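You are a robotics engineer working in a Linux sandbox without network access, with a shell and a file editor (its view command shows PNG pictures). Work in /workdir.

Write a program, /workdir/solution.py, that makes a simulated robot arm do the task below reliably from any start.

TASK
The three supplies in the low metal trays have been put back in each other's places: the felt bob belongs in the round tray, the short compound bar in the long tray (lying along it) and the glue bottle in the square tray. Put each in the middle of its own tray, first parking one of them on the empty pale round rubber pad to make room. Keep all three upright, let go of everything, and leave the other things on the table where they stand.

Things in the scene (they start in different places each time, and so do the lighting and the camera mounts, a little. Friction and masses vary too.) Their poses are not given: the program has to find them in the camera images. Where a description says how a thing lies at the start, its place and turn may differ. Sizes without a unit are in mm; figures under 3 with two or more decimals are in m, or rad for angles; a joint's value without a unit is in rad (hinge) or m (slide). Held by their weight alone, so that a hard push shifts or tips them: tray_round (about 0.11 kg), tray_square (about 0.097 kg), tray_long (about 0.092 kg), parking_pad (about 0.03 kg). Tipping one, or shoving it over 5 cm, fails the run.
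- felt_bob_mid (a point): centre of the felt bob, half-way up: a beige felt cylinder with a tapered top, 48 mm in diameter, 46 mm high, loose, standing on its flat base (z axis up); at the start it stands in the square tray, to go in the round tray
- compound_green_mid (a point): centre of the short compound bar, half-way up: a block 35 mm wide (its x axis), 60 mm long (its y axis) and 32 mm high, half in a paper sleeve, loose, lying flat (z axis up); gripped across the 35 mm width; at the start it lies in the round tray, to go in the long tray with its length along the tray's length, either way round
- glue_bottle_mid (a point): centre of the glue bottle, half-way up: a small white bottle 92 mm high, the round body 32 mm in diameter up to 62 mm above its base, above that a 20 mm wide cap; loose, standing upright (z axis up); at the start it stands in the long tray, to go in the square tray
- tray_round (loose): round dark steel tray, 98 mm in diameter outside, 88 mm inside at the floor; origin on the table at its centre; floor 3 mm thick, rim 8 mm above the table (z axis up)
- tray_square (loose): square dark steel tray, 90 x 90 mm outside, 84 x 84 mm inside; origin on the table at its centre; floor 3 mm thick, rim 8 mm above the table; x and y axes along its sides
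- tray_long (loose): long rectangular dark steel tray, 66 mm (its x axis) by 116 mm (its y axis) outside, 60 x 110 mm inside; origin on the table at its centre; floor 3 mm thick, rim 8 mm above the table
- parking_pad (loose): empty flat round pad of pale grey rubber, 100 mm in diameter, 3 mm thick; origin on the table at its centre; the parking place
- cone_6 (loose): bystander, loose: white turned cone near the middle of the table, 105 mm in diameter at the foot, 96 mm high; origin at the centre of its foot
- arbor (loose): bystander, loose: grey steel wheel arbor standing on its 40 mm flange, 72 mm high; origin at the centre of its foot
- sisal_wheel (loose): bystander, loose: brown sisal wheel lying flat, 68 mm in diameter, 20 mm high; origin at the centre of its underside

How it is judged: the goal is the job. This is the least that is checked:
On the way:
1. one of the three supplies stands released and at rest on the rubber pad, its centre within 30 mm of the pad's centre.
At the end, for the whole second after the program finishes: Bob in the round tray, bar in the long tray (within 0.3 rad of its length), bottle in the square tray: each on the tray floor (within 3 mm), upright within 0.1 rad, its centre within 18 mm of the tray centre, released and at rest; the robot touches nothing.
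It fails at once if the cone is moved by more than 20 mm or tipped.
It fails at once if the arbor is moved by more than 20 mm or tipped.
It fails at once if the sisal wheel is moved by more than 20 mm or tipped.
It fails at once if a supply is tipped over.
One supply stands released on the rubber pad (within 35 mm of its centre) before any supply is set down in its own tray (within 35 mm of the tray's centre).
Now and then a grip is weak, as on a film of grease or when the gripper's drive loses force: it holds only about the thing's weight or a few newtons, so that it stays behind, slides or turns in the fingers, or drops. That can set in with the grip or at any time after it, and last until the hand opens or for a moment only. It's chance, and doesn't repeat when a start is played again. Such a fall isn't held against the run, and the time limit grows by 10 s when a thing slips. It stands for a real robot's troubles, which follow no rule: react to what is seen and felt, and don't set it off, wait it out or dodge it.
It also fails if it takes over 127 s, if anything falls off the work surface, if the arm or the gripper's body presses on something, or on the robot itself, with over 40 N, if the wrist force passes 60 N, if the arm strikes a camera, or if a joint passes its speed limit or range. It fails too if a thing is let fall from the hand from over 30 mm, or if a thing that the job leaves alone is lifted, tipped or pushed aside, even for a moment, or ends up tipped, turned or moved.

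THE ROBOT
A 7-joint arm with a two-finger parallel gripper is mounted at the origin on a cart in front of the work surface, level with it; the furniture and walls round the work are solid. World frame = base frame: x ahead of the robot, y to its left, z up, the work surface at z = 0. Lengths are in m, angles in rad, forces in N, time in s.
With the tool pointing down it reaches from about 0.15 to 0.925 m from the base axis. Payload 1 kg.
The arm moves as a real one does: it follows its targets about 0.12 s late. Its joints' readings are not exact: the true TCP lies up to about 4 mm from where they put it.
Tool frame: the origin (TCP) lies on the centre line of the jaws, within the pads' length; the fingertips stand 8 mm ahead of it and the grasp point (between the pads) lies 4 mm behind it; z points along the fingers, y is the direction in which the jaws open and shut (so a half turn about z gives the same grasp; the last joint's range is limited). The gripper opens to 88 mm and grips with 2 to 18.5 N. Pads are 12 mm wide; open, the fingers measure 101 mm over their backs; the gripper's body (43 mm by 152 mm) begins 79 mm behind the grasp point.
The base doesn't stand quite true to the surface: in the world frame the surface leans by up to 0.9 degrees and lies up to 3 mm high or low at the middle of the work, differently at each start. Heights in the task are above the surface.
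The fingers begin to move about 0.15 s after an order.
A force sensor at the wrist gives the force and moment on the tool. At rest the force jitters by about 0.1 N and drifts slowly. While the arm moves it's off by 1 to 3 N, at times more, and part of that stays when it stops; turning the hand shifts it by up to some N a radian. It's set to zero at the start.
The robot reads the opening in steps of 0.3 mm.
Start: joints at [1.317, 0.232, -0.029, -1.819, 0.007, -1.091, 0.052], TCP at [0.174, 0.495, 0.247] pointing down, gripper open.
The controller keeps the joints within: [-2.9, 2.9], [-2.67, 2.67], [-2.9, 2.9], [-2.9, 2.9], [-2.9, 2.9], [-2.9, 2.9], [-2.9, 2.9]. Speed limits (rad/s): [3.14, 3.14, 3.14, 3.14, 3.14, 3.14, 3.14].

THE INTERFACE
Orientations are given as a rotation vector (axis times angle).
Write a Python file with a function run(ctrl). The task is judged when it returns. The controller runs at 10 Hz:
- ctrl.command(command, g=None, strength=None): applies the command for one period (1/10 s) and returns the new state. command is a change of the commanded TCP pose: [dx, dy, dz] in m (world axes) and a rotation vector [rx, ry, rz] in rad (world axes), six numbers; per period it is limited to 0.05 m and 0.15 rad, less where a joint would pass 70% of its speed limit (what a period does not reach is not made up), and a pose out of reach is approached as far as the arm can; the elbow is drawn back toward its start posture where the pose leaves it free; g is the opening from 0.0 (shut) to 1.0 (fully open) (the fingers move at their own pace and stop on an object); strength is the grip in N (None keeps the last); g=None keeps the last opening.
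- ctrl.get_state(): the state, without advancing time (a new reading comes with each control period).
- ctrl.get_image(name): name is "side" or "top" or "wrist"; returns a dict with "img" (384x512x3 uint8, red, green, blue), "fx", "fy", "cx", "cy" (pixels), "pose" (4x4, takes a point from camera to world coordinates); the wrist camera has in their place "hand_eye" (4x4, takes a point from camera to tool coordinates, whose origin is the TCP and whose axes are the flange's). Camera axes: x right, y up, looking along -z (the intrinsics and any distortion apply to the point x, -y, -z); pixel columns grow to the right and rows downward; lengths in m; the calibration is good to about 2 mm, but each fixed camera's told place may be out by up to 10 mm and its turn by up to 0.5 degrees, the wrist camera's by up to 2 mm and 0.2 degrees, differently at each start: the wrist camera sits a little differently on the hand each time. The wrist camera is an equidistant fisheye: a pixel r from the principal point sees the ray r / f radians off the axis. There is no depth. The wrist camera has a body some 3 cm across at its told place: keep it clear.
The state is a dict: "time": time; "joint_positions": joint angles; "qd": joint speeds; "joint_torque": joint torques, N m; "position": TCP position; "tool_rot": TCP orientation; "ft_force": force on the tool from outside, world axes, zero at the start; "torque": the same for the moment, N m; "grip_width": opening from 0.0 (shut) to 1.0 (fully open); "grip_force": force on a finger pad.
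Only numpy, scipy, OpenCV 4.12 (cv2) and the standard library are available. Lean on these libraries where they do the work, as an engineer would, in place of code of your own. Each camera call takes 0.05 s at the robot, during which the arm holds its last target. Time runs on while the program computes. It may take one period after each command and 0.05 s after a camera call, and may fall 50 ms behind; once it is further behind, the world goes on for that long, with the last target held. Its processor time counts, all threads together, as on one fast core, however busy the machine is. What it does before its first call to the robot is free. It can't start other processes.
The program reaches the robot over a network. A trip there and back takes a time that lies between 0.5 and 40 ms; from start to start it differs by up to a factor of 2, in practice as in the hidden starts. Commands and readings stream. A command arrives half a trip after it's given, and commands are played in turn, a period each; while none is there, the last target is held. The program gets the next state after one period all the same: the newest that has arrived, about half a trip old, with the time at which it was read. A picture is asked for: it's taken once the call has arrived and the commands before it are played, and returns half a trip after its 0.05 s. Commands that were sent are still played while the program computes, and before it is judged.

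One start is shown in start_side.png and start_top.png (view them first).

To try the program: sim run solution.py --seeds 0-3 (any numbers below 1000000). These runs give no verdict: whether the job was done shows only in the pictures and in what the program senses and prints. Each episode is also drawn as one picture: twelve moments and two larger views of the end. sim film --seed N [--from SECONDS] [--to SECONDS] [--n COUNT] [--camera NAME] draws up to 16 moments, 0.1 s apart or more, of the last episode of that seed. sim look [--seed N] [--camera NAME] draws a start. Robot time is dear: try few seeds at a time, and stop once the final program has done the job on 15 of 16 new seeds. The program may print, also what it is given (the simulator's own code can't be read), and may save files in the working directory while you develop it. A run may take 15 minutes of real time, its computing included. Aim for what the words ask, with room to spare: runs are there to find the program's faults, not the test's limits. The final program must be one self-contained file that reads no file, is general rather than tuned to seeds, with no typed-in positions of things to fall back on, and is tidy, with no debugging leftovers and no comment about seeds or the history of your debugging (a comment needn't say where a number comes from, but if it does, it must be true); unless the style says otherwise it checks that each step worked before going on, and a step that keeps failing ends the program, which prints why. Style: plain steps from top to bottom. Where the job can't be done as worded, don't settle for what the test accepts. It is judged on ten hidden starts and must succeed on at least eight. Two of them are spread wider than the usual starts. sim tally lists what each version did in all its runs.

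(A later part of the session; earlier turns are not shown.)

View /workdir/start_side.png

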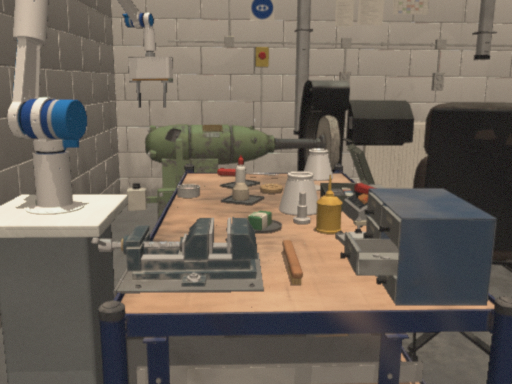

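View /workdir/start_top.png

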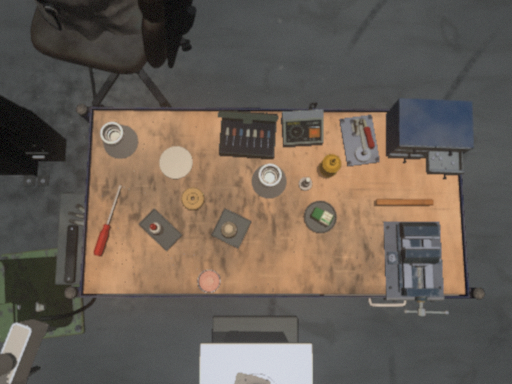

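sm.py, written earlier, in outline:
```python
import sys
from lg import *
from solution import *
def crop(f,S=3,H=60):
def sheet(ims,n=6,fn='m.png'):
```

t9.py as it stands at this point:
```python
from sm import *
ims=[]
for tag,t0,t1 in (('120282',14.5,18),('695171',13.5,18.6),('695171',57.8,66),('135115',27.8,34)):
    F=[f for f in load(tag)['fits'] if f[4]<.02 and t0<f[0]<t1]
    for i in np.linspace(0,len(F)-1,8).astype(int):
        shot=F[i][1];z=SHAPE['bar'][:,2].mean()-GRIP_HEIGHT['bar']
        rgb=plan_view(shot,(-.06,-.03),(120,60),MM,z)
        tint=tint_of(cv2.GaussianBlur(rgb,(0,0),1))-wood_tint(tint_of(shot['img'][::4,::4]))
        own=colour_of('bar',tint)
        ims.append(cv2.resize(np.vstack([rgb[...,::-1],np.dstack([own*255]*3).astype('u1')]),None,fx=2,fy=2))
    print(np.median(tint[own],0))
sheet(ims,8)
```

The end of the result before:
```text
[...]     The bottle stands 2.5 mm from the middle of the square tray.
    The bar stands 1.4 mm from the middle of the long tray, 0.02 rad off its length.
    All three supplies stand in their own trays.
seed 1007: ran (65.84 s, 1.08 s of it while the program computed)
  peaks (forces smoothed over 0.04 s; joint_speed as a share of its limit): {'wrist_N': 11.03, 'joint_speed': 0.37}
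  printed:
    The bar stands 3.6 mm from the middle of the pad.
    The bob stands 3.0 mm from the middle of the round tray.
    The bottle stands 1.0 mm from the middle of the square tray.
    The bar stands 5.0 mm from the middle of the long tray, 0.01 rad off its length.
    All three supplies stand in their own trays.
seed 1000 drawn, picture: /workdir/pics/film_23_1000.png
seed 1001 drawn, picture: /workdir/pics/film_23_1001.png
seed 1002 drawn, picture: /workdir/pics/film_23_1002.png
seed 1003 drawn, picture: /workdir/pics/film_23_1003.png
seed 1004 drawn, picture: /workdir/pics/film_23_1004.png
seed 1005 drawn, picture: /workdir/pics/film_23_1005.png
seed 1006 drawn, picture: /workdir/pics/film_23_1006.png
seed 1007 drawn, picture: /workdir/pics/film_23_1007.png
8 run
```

```bash
cd /workdir; sim film --seed 1000 --from 0 --to 68.2 --n 2 --camera top; python3 -c "
import cv2,glob,os
f=max(glob.glob('pics/part*'),key=os.path.getmtime);print(f,cv2.imread(f).shape);cv2.imwrite('m.png',cv2.imread(f))"
```

View /workdir/m.png

```text
picture: /workdir/pics/part_2_1000.png
pics/part_2_1000.png (450, 1200, 3)
```

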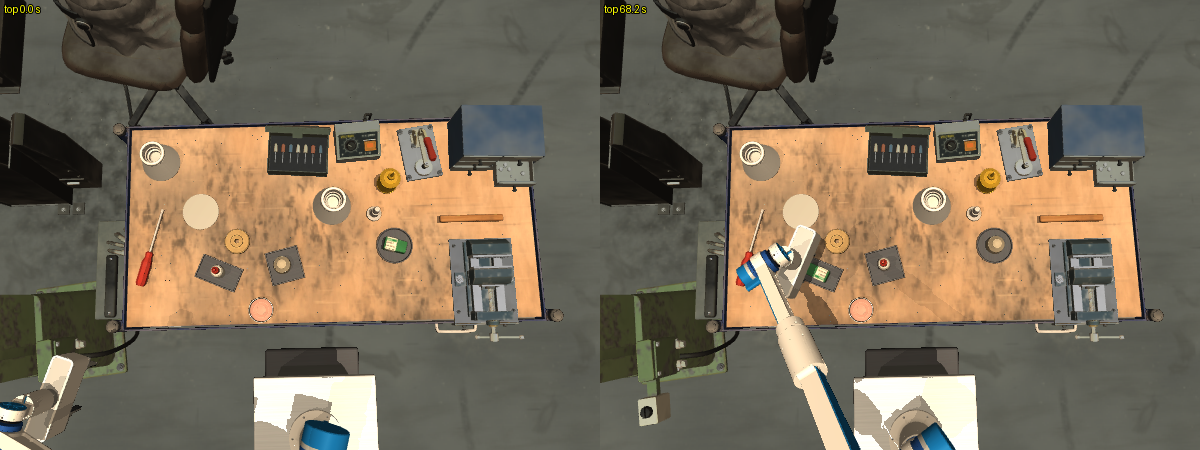

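```bash
cd /workdir; sim run solution.py --seeds 1008-1015 | tee r2.txt
cat > df.py <<'E'
import subprocess,re,cv2,numpy as np
T={1000:68.2,1001:66.9,1002:73.9,1003:76.9,1004:83.2,1005:69.0,1006:74.2,1007:65.8}
for s,t in re.findall(r'seed (\d+): ran \(([\d.]+) s',open('r2.txt').read()): T[int(s)]=int(float(t)*10)/10
ims=[]
for s,t in T.items():
    o=subprocess.run(f'sim film --seed {s} --from 0 --to {t} --n 2 --camera top',shell=True,capture_output=True,text=True).stdout
    im=cv2.imread(o.split()[-1]);a,b=im[100:350,100:560],im[100:350,700:1160]
    d=np.clip(cv2.absdiff(a,b).max(2).astype(int)*4,0,255).astype('u1')
    b=b.copy();cv2.putText(b,str(s),(3,15),0,.5,(0,255,255))
    ims.append(np.hstack([b,np.dstack([d]*3)//4*3+a//4]))
for k in (0,1): cv2.imwrite(f'e{k}.png',np.vstack([np.hstack(ims[8*k+i:8*k+i+2]) for i in range(0,8,2)]))
E
python3 df.py
```

View /workdir/e0.png

View /workdir/e1.png

```text
seed 1008: ran (62.97 s, 1.17 s of it while the program computed)
  peaks (forces smoothed over 0.04 s; joint_speed as a share of its limit): {'wrist_N': 12.22, 'joint_speed': 0.23}
  printed:
    The bar stands 1.3 mm from the middle of the pad.
    The bob stands 2.7 mm from the middle of the round tray.
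    The bottle stands 2.1 mm from the middle of the square tray.
    The bar stands 0.5 mm from the middle of the long tray, 0.02 rad off its length.
    All three supplies stand in their own trays.
seed 1009: ran (61.03 s, 1.09 s of it while the program computed)
  peaks (forces smoothed over 0.04 s; joint_speed as a share of its limit): {'wrist_N': 8.56, 'joint_speed': 0.22}
  printed:
    The bar stands 2.4 mm from the middle of the pad.
    The bob stands 2.4 mm from the middle of the round tray.
    The bottle stands 2.0 mm from the middle of the square tray.
    The bar stands 1.5 mm from the middle of the long tray, 0.01 rad off its length.
    All three supplies stand in their own trays.
seed 1010: ran (63.58 s, 1.21 s of it while the program computed)
  peaks (forces smoothed over 0.04 s; joint_speed as a share of its limit): {'wrist_N': 10.43, 'joint_speed': 0.3}
  printed:
    The bar stands 1.0 mm from the middle of the pad.
    The bob stands 1.1 mm from the middle of the round tray.
    The bottle stands 1.2 mm from the middle of the square tray.
    The bar stands 1.9 mm from the middle of the long tray, 0.09 rad off its length.
    All three supplies stand in their own trays.
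seed 1011: ran (65.49 s, 1.15 s of it while the program computed)
  peaks (forces smoothed over 0.04 s; joint_speed as a share of its limit): {'wrist_N': 10.05, 'joint_speed': 0.26}
  printed:
    The bar stands 0.5 mm from the middle of the pad.
    The bob stands 1.5 mm from the middle of the round tray.
    The bottle stands 2.6 mm from the middle of the square tray.
    The bar stands 2.7 mm from the middle of the long tray, 0.00 rad off its length.
    All three supplies stand in their own trays.
seed 1012: ran (70.18 s, 1.18 s of it while the program computed)
  peaks (forces smoothed over 0.04 s; joint_speed as a share of its limit): {'wrist_N': 9.49, 'joint_speed': 0.34}
  printed:
    The bar stands 2.2 mm from the middle of the pad.
    The bob stands 2.2 mm from the middle of the round tray.
    The bottle stands 3.0 mm from the middle of the square tray.
    The bar stands 2.0 mm from the middle of the long tray, 0.01 rad off its length.
    All three supplies stand in their own trays.
seed 1013: ran (64.06 s, 1.07 s of it while the program computed)
  peaks (forces smoothed over 0.04 s; joint_speed as a share of its limit): {'wrist_N': 11.9, 'joint_speed': 0.4}
  printed:
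    The bar stands 1.3 mm from the middle of the pad.
    The bob stands 1.9 mm from the middle of the round tray.
    The bottle stands 2.7 mm from the middle of the square tray.
    The bar stands 2.6 mm from the middle of the long tray, 0.00 rad off its length.
    All three supplies stand in their own trays.
seed 1014: ran (67.33 s, 1.14 s of it while the program computed)
  peaks (forces smoothed over 0.04 s; joint_speed as a share of its limit): {'wrist_N': 8.24, 'joint_speed': 0.37}
  printed:
    The bar stands 2.0 mm from the middle of the pad.
    The bob stands 2.0 mm from the middle of the round tray.
    The bottle stands 1.6 mm from the middle of the square tray.
    The bar stands 1.0 mm from the middle of the long tray, 0.01 rad off its length.
    All three supplies stand in their own trays.
seed 1015: ran (68.53 s, 1.52 s of it while the program computed)
  peaks (forces smoothed over 0.04 s; joint_speed as a share of its limit): {'wrist_N': 16.61, 'joint_speed': 0.25}
  printed:
    The bar slipped on the way, at 15.6 s.
    The bar stands 297.3 mm from the middle of the pad.
    The bar slipped on the way, at 26.1 s.
    The bar stands 266.9 mm from the middle of the pad.
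    The bar slipped on the way, at 35.5 s.
    The bar stands 260.6 mm from the middle of the pad.
    The bar slipped on the way, at 44.6 s.
    The bar stands 253.4 mm from the middle of the pad.
    The bar slipped on the way, at 53.9 s.
    The bar stands 236.1 mm from the middle of the pad.
    The bar slipped on the way, at 62.8 s.
    The bar stands 234.2 mm from the middle of the pad.
    Stopped: the bar is not in the middle of the pad after 6 tries.
seed 1008 drawn, picture: /workdir/pics/film_31_1008.png
seed 1009 drawn, picture: /workdir/pics/film_31_1009.png
seed 1010 drawn, picture: /workdir/pics/film_31_1010.png
seed 1011 drawn, picture: /workdir/pics/film_31_1011.png
seed 1012 drawn, picture: /workdir/pics/film_31_1012.png
seed 1013 drawn, picture: /workdir/pics/film_31_1013.png
seed 1014 drawn, picture: /workdir/pics/film_31_1014.png
seed 1015 drawn, picture: /workdir/pics/film_31_1015.png
8 run
```

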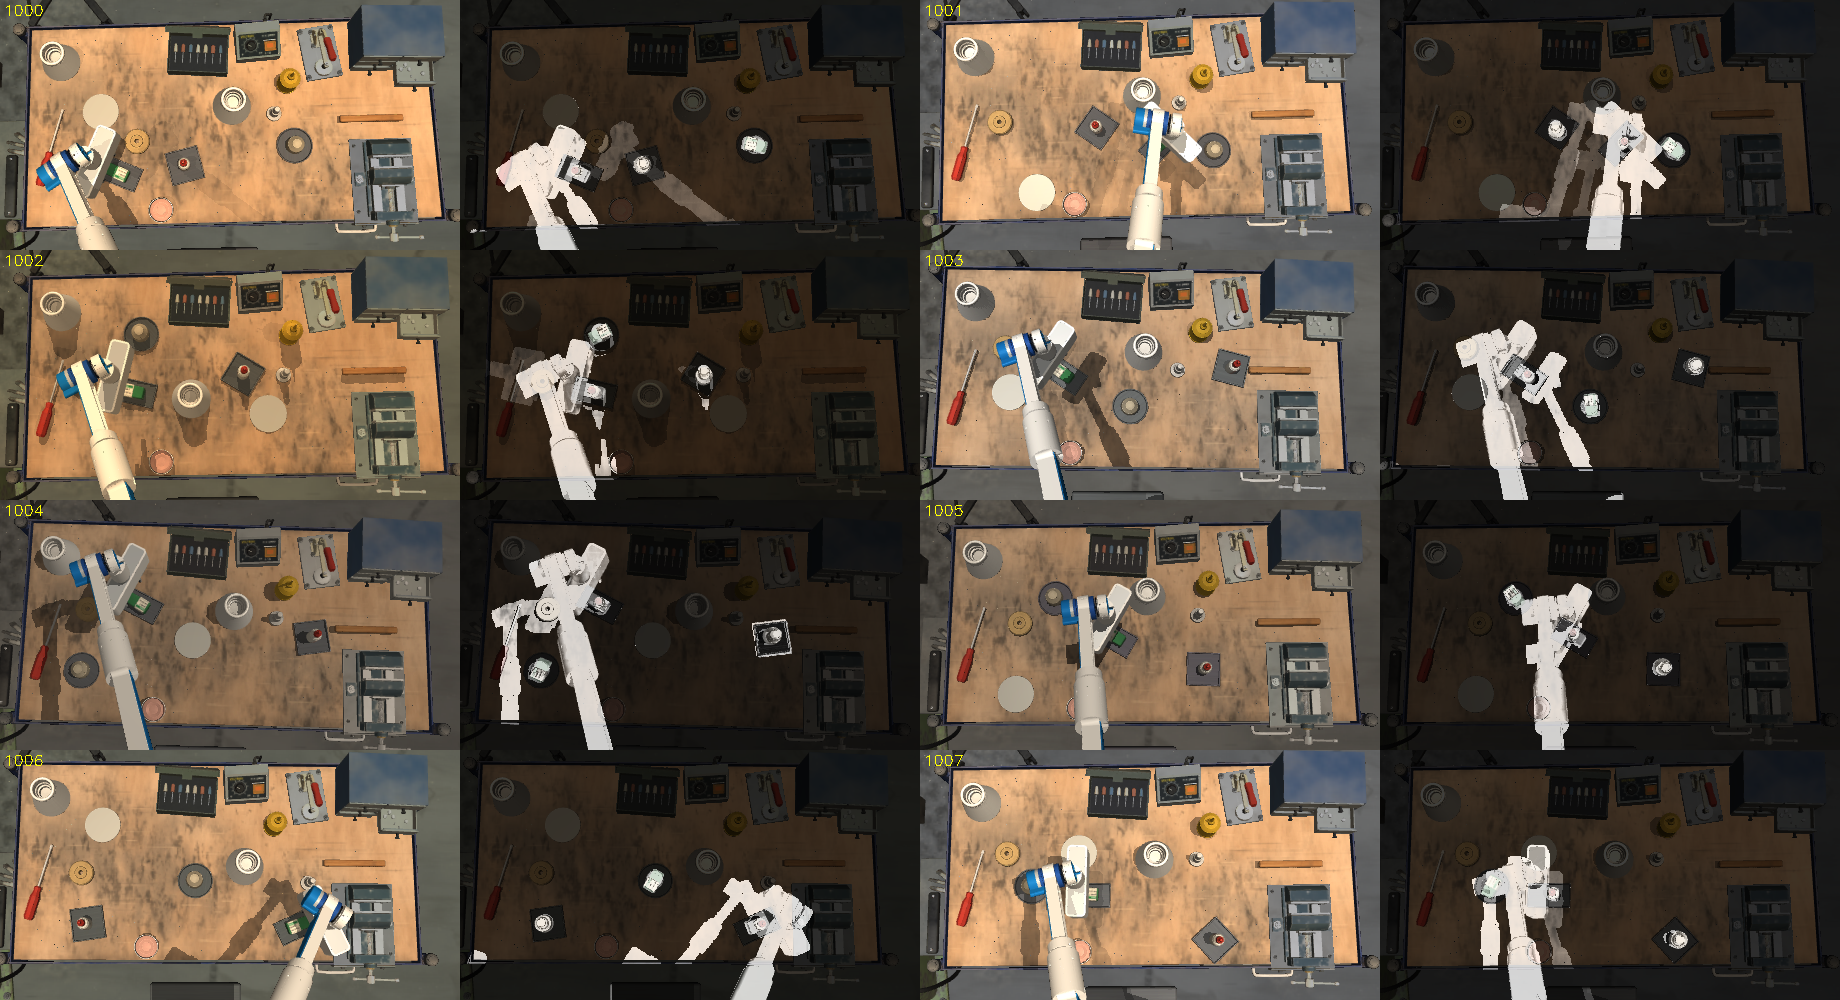

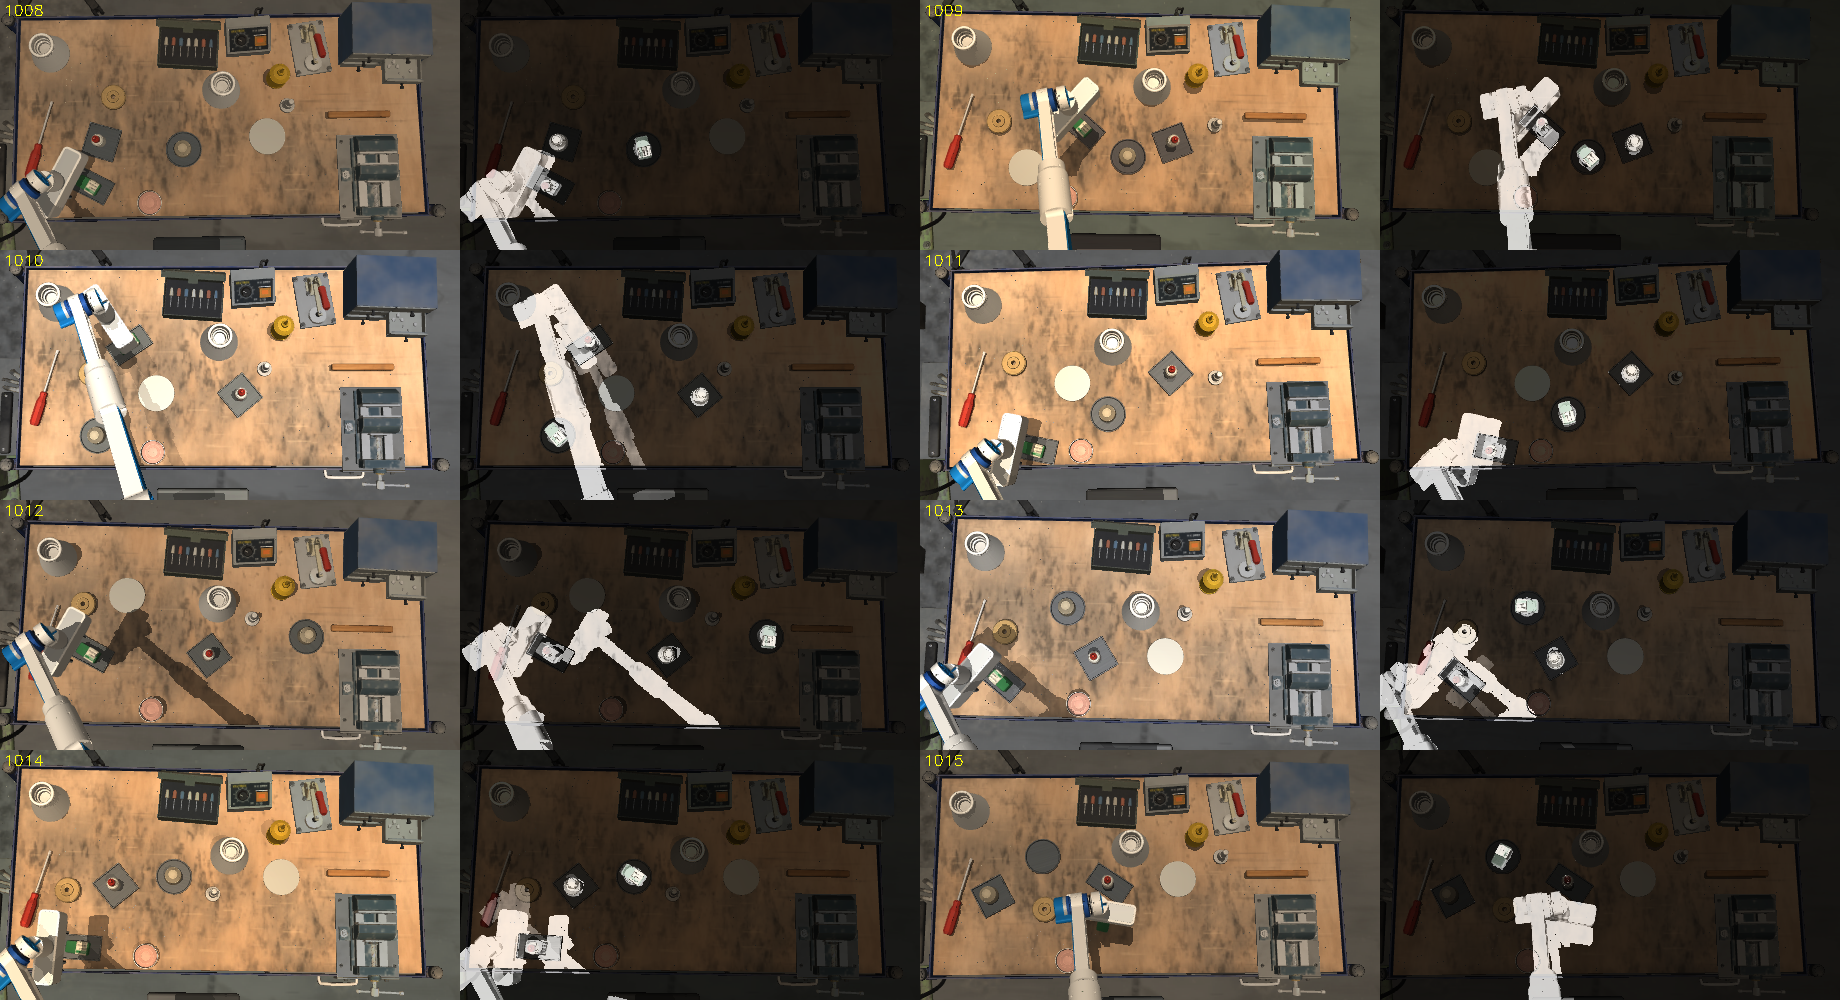

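```bash
cd /workdir; sim film --seed 1015 --from 14 --to 28 --n 16 --camera wrist;  cp $(ls -t pics/part* | head -1) m.png; sim film --seed 1004 --from 28.5 --to 31.5 --n 12 --camera wrist; cp $(ls -t pics/part* | head -1) m2.png
```

View /workdir/m.png

View /workdir/m2.png

```text
picture: /workdir/pics/part_19_1015.png
picture: /workdir/pics/part_20_1004.png
```

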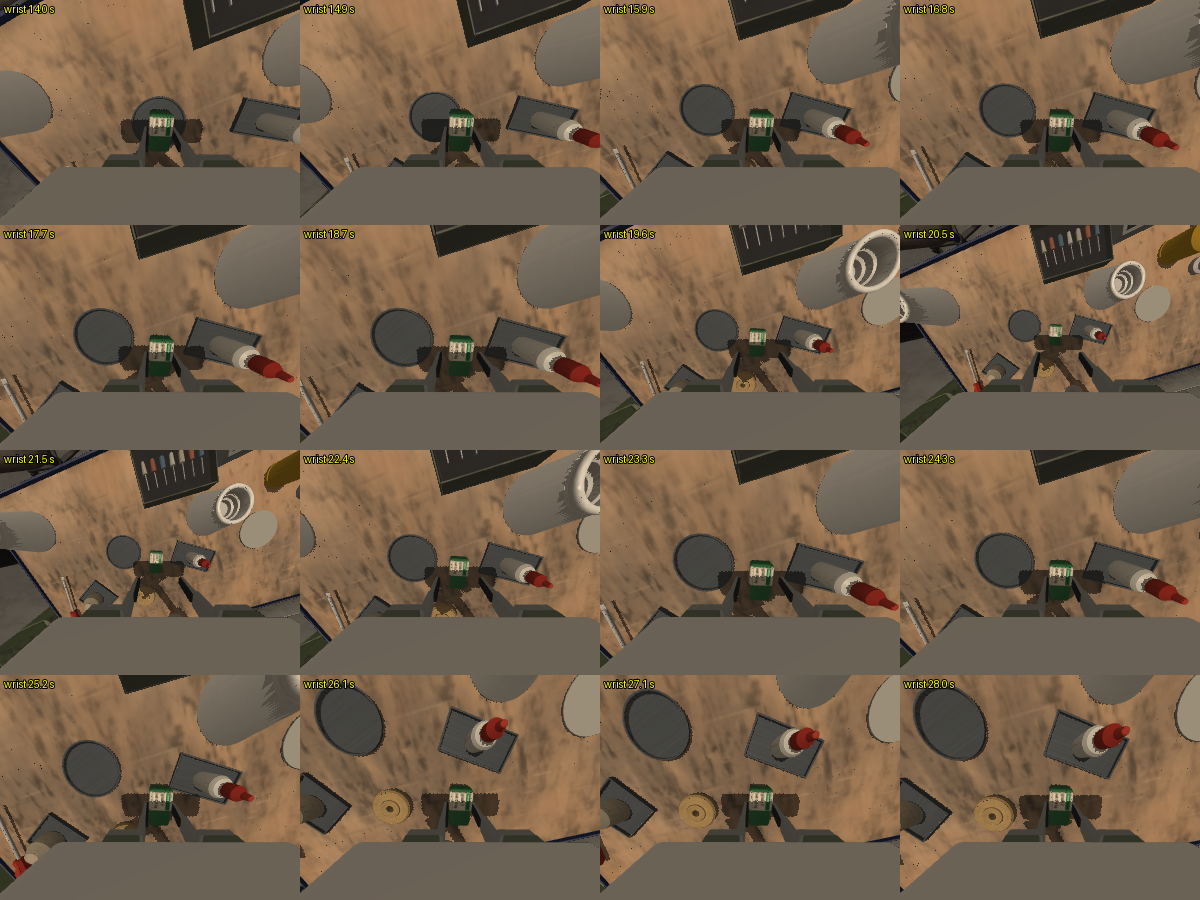

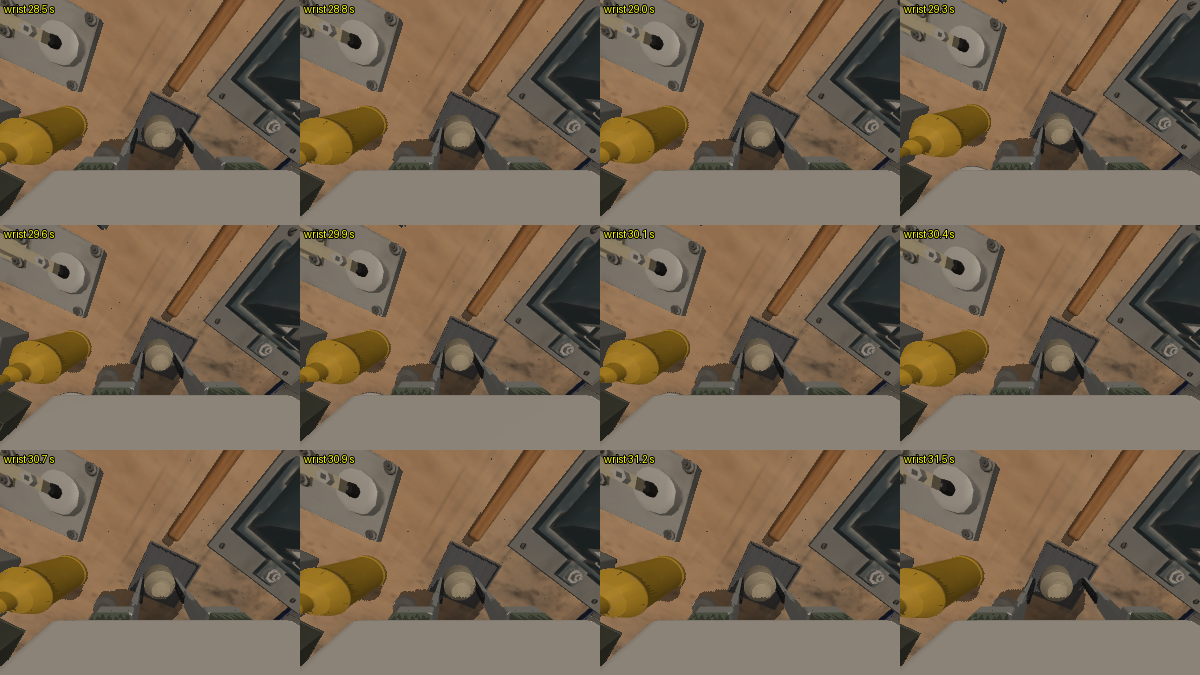

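```bash
cd /workdir; python3 - <<'E'
w=open('wrap.txt').read()
w=w.replace("def _mark(n):","""_spot = spot_in_hand
def spot_in_hand(shot, name):
    r = _spot(shot, name); first = _L['marks'][-1][1] == 'watch_grip'
    if first: _L['marks'].pop()
    _L['fits'].append((_R.t, shot, name, np.array([0, 0 if first else 1., 0, 0]), 0.01, (0,), (np.r_[r, 0, 0], 1), 0)); return r
def _mark(n):""").replace("('grasp', 'carry',","('watch_grip', 'grasp', 'carry',")
open('wrap.txt','w').write(w)
E
cat solution.py wrap.txt > dev.py; echo "TRIES = 3" >> dev.py; sim run dev.py --seeds 1015 | tee r3.txt
cat > t9.py <<'E'
from sm import *
import sys
ims=[]
F=[f for f in load(sys.argv[1])['fits'] if f[4]<.02][:40]
for f in F:
        shot=f[1];z=SHAPE['bar'][:,2].mean()-GRIP_HEIGHT['bar']
        rgb=plan_view(shot,(-.06,-.03),(120,60),MM,z);w=wood_tint(tint_of(shot['img'][::4,::4]))
        tint=tint_of(cv2.GaussianBlur(rgb,(0,0),1))-w
        own=colour_of('bar',tint)
        print(round(f[0],1),f[3][1],spot_in_hand(shot,'bar')*1000,w,rgb[25:35,30:40].mean((0,1)),tint[25:35,30:40].mean((0,1)))
        ims.append(cv2.resize(np.vstack([rgb[...,::-1],np.dstack([own*255]*3).astype('u1')]),None,fx=2,fy=2))
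sheet(ims,8)
E
python3 t9.py $(grep -o 'log [0-9]*' r3.txt | cut -c5-)
```

View /workdir/m.png

```text
seed 1015: ran (42.66 s, 1.28 s of it while the program computed)
  peaks (forces smoothed over 0.04 s; joint_speed as a share of its limit): {'wrist_N': 11.63, 'joint_speed': 0.25}
  printed:
    The bar slipped on the way, at 15.5 s.
    The bar stands 298.7 mm from the middle of the pad.
    The bar slipped on the way, at 28.1 s.
    The bar stands 270.0 mm from the middle of the pad.
    The bar slipped on the way, at 37.0 s.
    The bar stands 271.2 mm from the middle of the pad.
    Stopped: the bar is not in the middle of the pad after 3 tries.
    log 220153
seed 1015 drawn, picture: /workdir/pics/film_32_1015.png
1 run
13.5 0 [34.4193 28.1202] [0.1971 0.2201] [53.86 75.67 52.48] [-0.5175  0.1238]
13.7 1.0 [34.1505 28.6226] [0.1969 0.2201] [53.91 75.42 52.59] [-0.513   0.1188]
13.8 1.0 [34.4625 28.9799] [0.1967 0.2201] [54.14 75.49 52.58] [-0.5094  0.1206]
14.0 1.0 [33.8624 29.4199] [0.1963 0.22  ] [54.94 75.99 52.89] [-0.5038  0.1212]
14.1 1.0 [33.7776 30.209 ] [0.1967 0.22  ] [54.32 75.16 52.45] [-0.5018  0.1184]
14.3 1.0 [33.6737 30.2583] [0.1967 0.2202] [54.18 74.84 52.03] [-0.5012  0.1211]
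14.4 1.0 [33.7001 29.994 ] [0.1972 0.22  ] [54.34 75.09 52.29] [-0.5022  0.121 ]
14.6 1.0 [33.6254 30.1   ] [0.1965 0.2192] [54.29 75.24 52.36] [-0.5034  0.1218]
14.8 1.0 [33.9545 28.9628] [0.1955 0.2187] [54.88 76.24 53.04] [-0.5065  0.1223]
14.9 1.0 [33.7582 29.123 ] [0.1945 0.2186] [56.52 77.89 54.45] [-0.4975  0.1197]
15.1 1.0 [33.4903 29.5112] [0.1936 0.2183] [57.62 79.43 55.3 ] [-0.4971  0.1231]
15.2 1.0 [32.5987 29.7582] [0.1929 0.2179] [58.51 80.73 56.33] [-0.4965  0.1216]
15.3 1.0 [31.4943 29.9316] [0.1921 0.2176] [59.57 81.65 57.  ] [-0.4911  0.1218]
15.9 0 [32.0772 29.8671] [0.1928 0.2174] [59.34 81.55 56.81] [-0.4935  0.1242]
16.1 1.0 [31.9761 29.6752] [0.1927 0.2176] [59.55 81.55 57.18] [-0.491   0.1184]
16.2 1.0 [32.5915 30.0444] [0.1922 0.2172] [59.12 81.48 56.68] [-0.4951  0.1251]
16.4 1.0 [32.2927 29.7547] [0.1931 0.2176] [59.15 81.14 56.53] [-0.4922  0.1245]
16.5 1.0 [31.9375 29.9191] [0.1929 0.2176] [59.19 80.8  56.26] [-0.4875  0.1245]
16.7 1.0 [32.4898 29.7509] [0.1934 0.2172] [58.62 80.52 56.07] [-0.4927  0.1237]
16.8 1.0 [32.0337 29.6294] [0.1931 0.2172] [59.1  80.85 56.19] [-0.4892  0.1248]
17.0 1.0 [32.3243 29.2003] [0.1925 0.2173] [59.78 81.54 57.05] [-0.4857  0.121 ]
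26.0 0 [33.1396 29.3652] [0.1913 0.2162] [59.79 82.39 57.46] [-0.4946  0.125 ]
26.1 1.0 [33.4891 29.2473] [0.1913 0.2171] [59.85 82.36 57.4 ] [-0.4946  0.1242]
26.3 1.0 [34.2333 29.6947] [0.1913 0.216 ] [59.67 82.34 57.51] [-0.4959  0.1239]
26.4 1.0 [34.356 29.891] [0.1919 0.2162] [58.93 81.59 56.92] [-0.4995  0.1243]
26.6 1.0 [33.674  28.9558] [0.1926 0.2162] [59.11 81.24 56.42] [-0.494   0.1281]
26.7 1.0 [32.9703 30.4237] [0.1924 0.2171] [59.22 81.   56.42] [-0.4891  0.1257]
26.9 1.0 [32.7388 30.7478] [0.1921 0.2172] [59.32 81.23 56.52] [-0.4892  0.1256]
27.0 1.0 [33.0626 29.9535] [0.1921 0.216 ] [59.83 81.62 57.05] [-0.4866  0.1243]
27.2 1.0 [33.2957 30.4825] [0.1913 0.2149] [60.37 82.25 57.6 ] [-0.485  0.122]
27.4 1.0 [32.6856 32.0026] [0.1906 0.2139] [60.79 83.08 57.86] [-0.4858  0.1284]
27.5 1.0 [33.4531 30.3533] [0.1913 0.2139] [60.   81.86 57.24] [-0.4854  0.1251]
27.6 1.0 [32.426  30.4169] [0.1913 0.2136] [60.11 81.67 57.06] [-0.4818  0.1257]
27.8 1.0 [32.4496 30.8595] [0.192  0.2147] [59.71 81.04 56.5 ] [-0.4821  0.1276]
27.9 1.0 [33.2897 34.3928] [0.1929 0.2165] [59.17 79.97 55.81] [-0.4768  0.1227]
36.1 0 [33.3359 30.1344] [0.1911 0.213 ] [58.13 79.66 55.6 ] [-0.4887  0.125 ]
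36.2 1.0 [33.3327 30.0918] [0.1911 0.2131] [58.27 79.89 55.7 ] [-0.4899  0.1293]
36.4 1.0 [33.1215 31.4328] [0.1911 0.2139] [58.46 79.73 55.63] [-0.4846  0.1275]
36.5 1.0 [34.8361 29.6104] [0.1916 0.2144] [57.07 78.88 54.88] [-0.4967  0.1264]
36.7 1.0 [33.9722 32.9095] [0.1925 0.2156] [58.4  79.7  55.69] [-0.4871  0.123 ]
```

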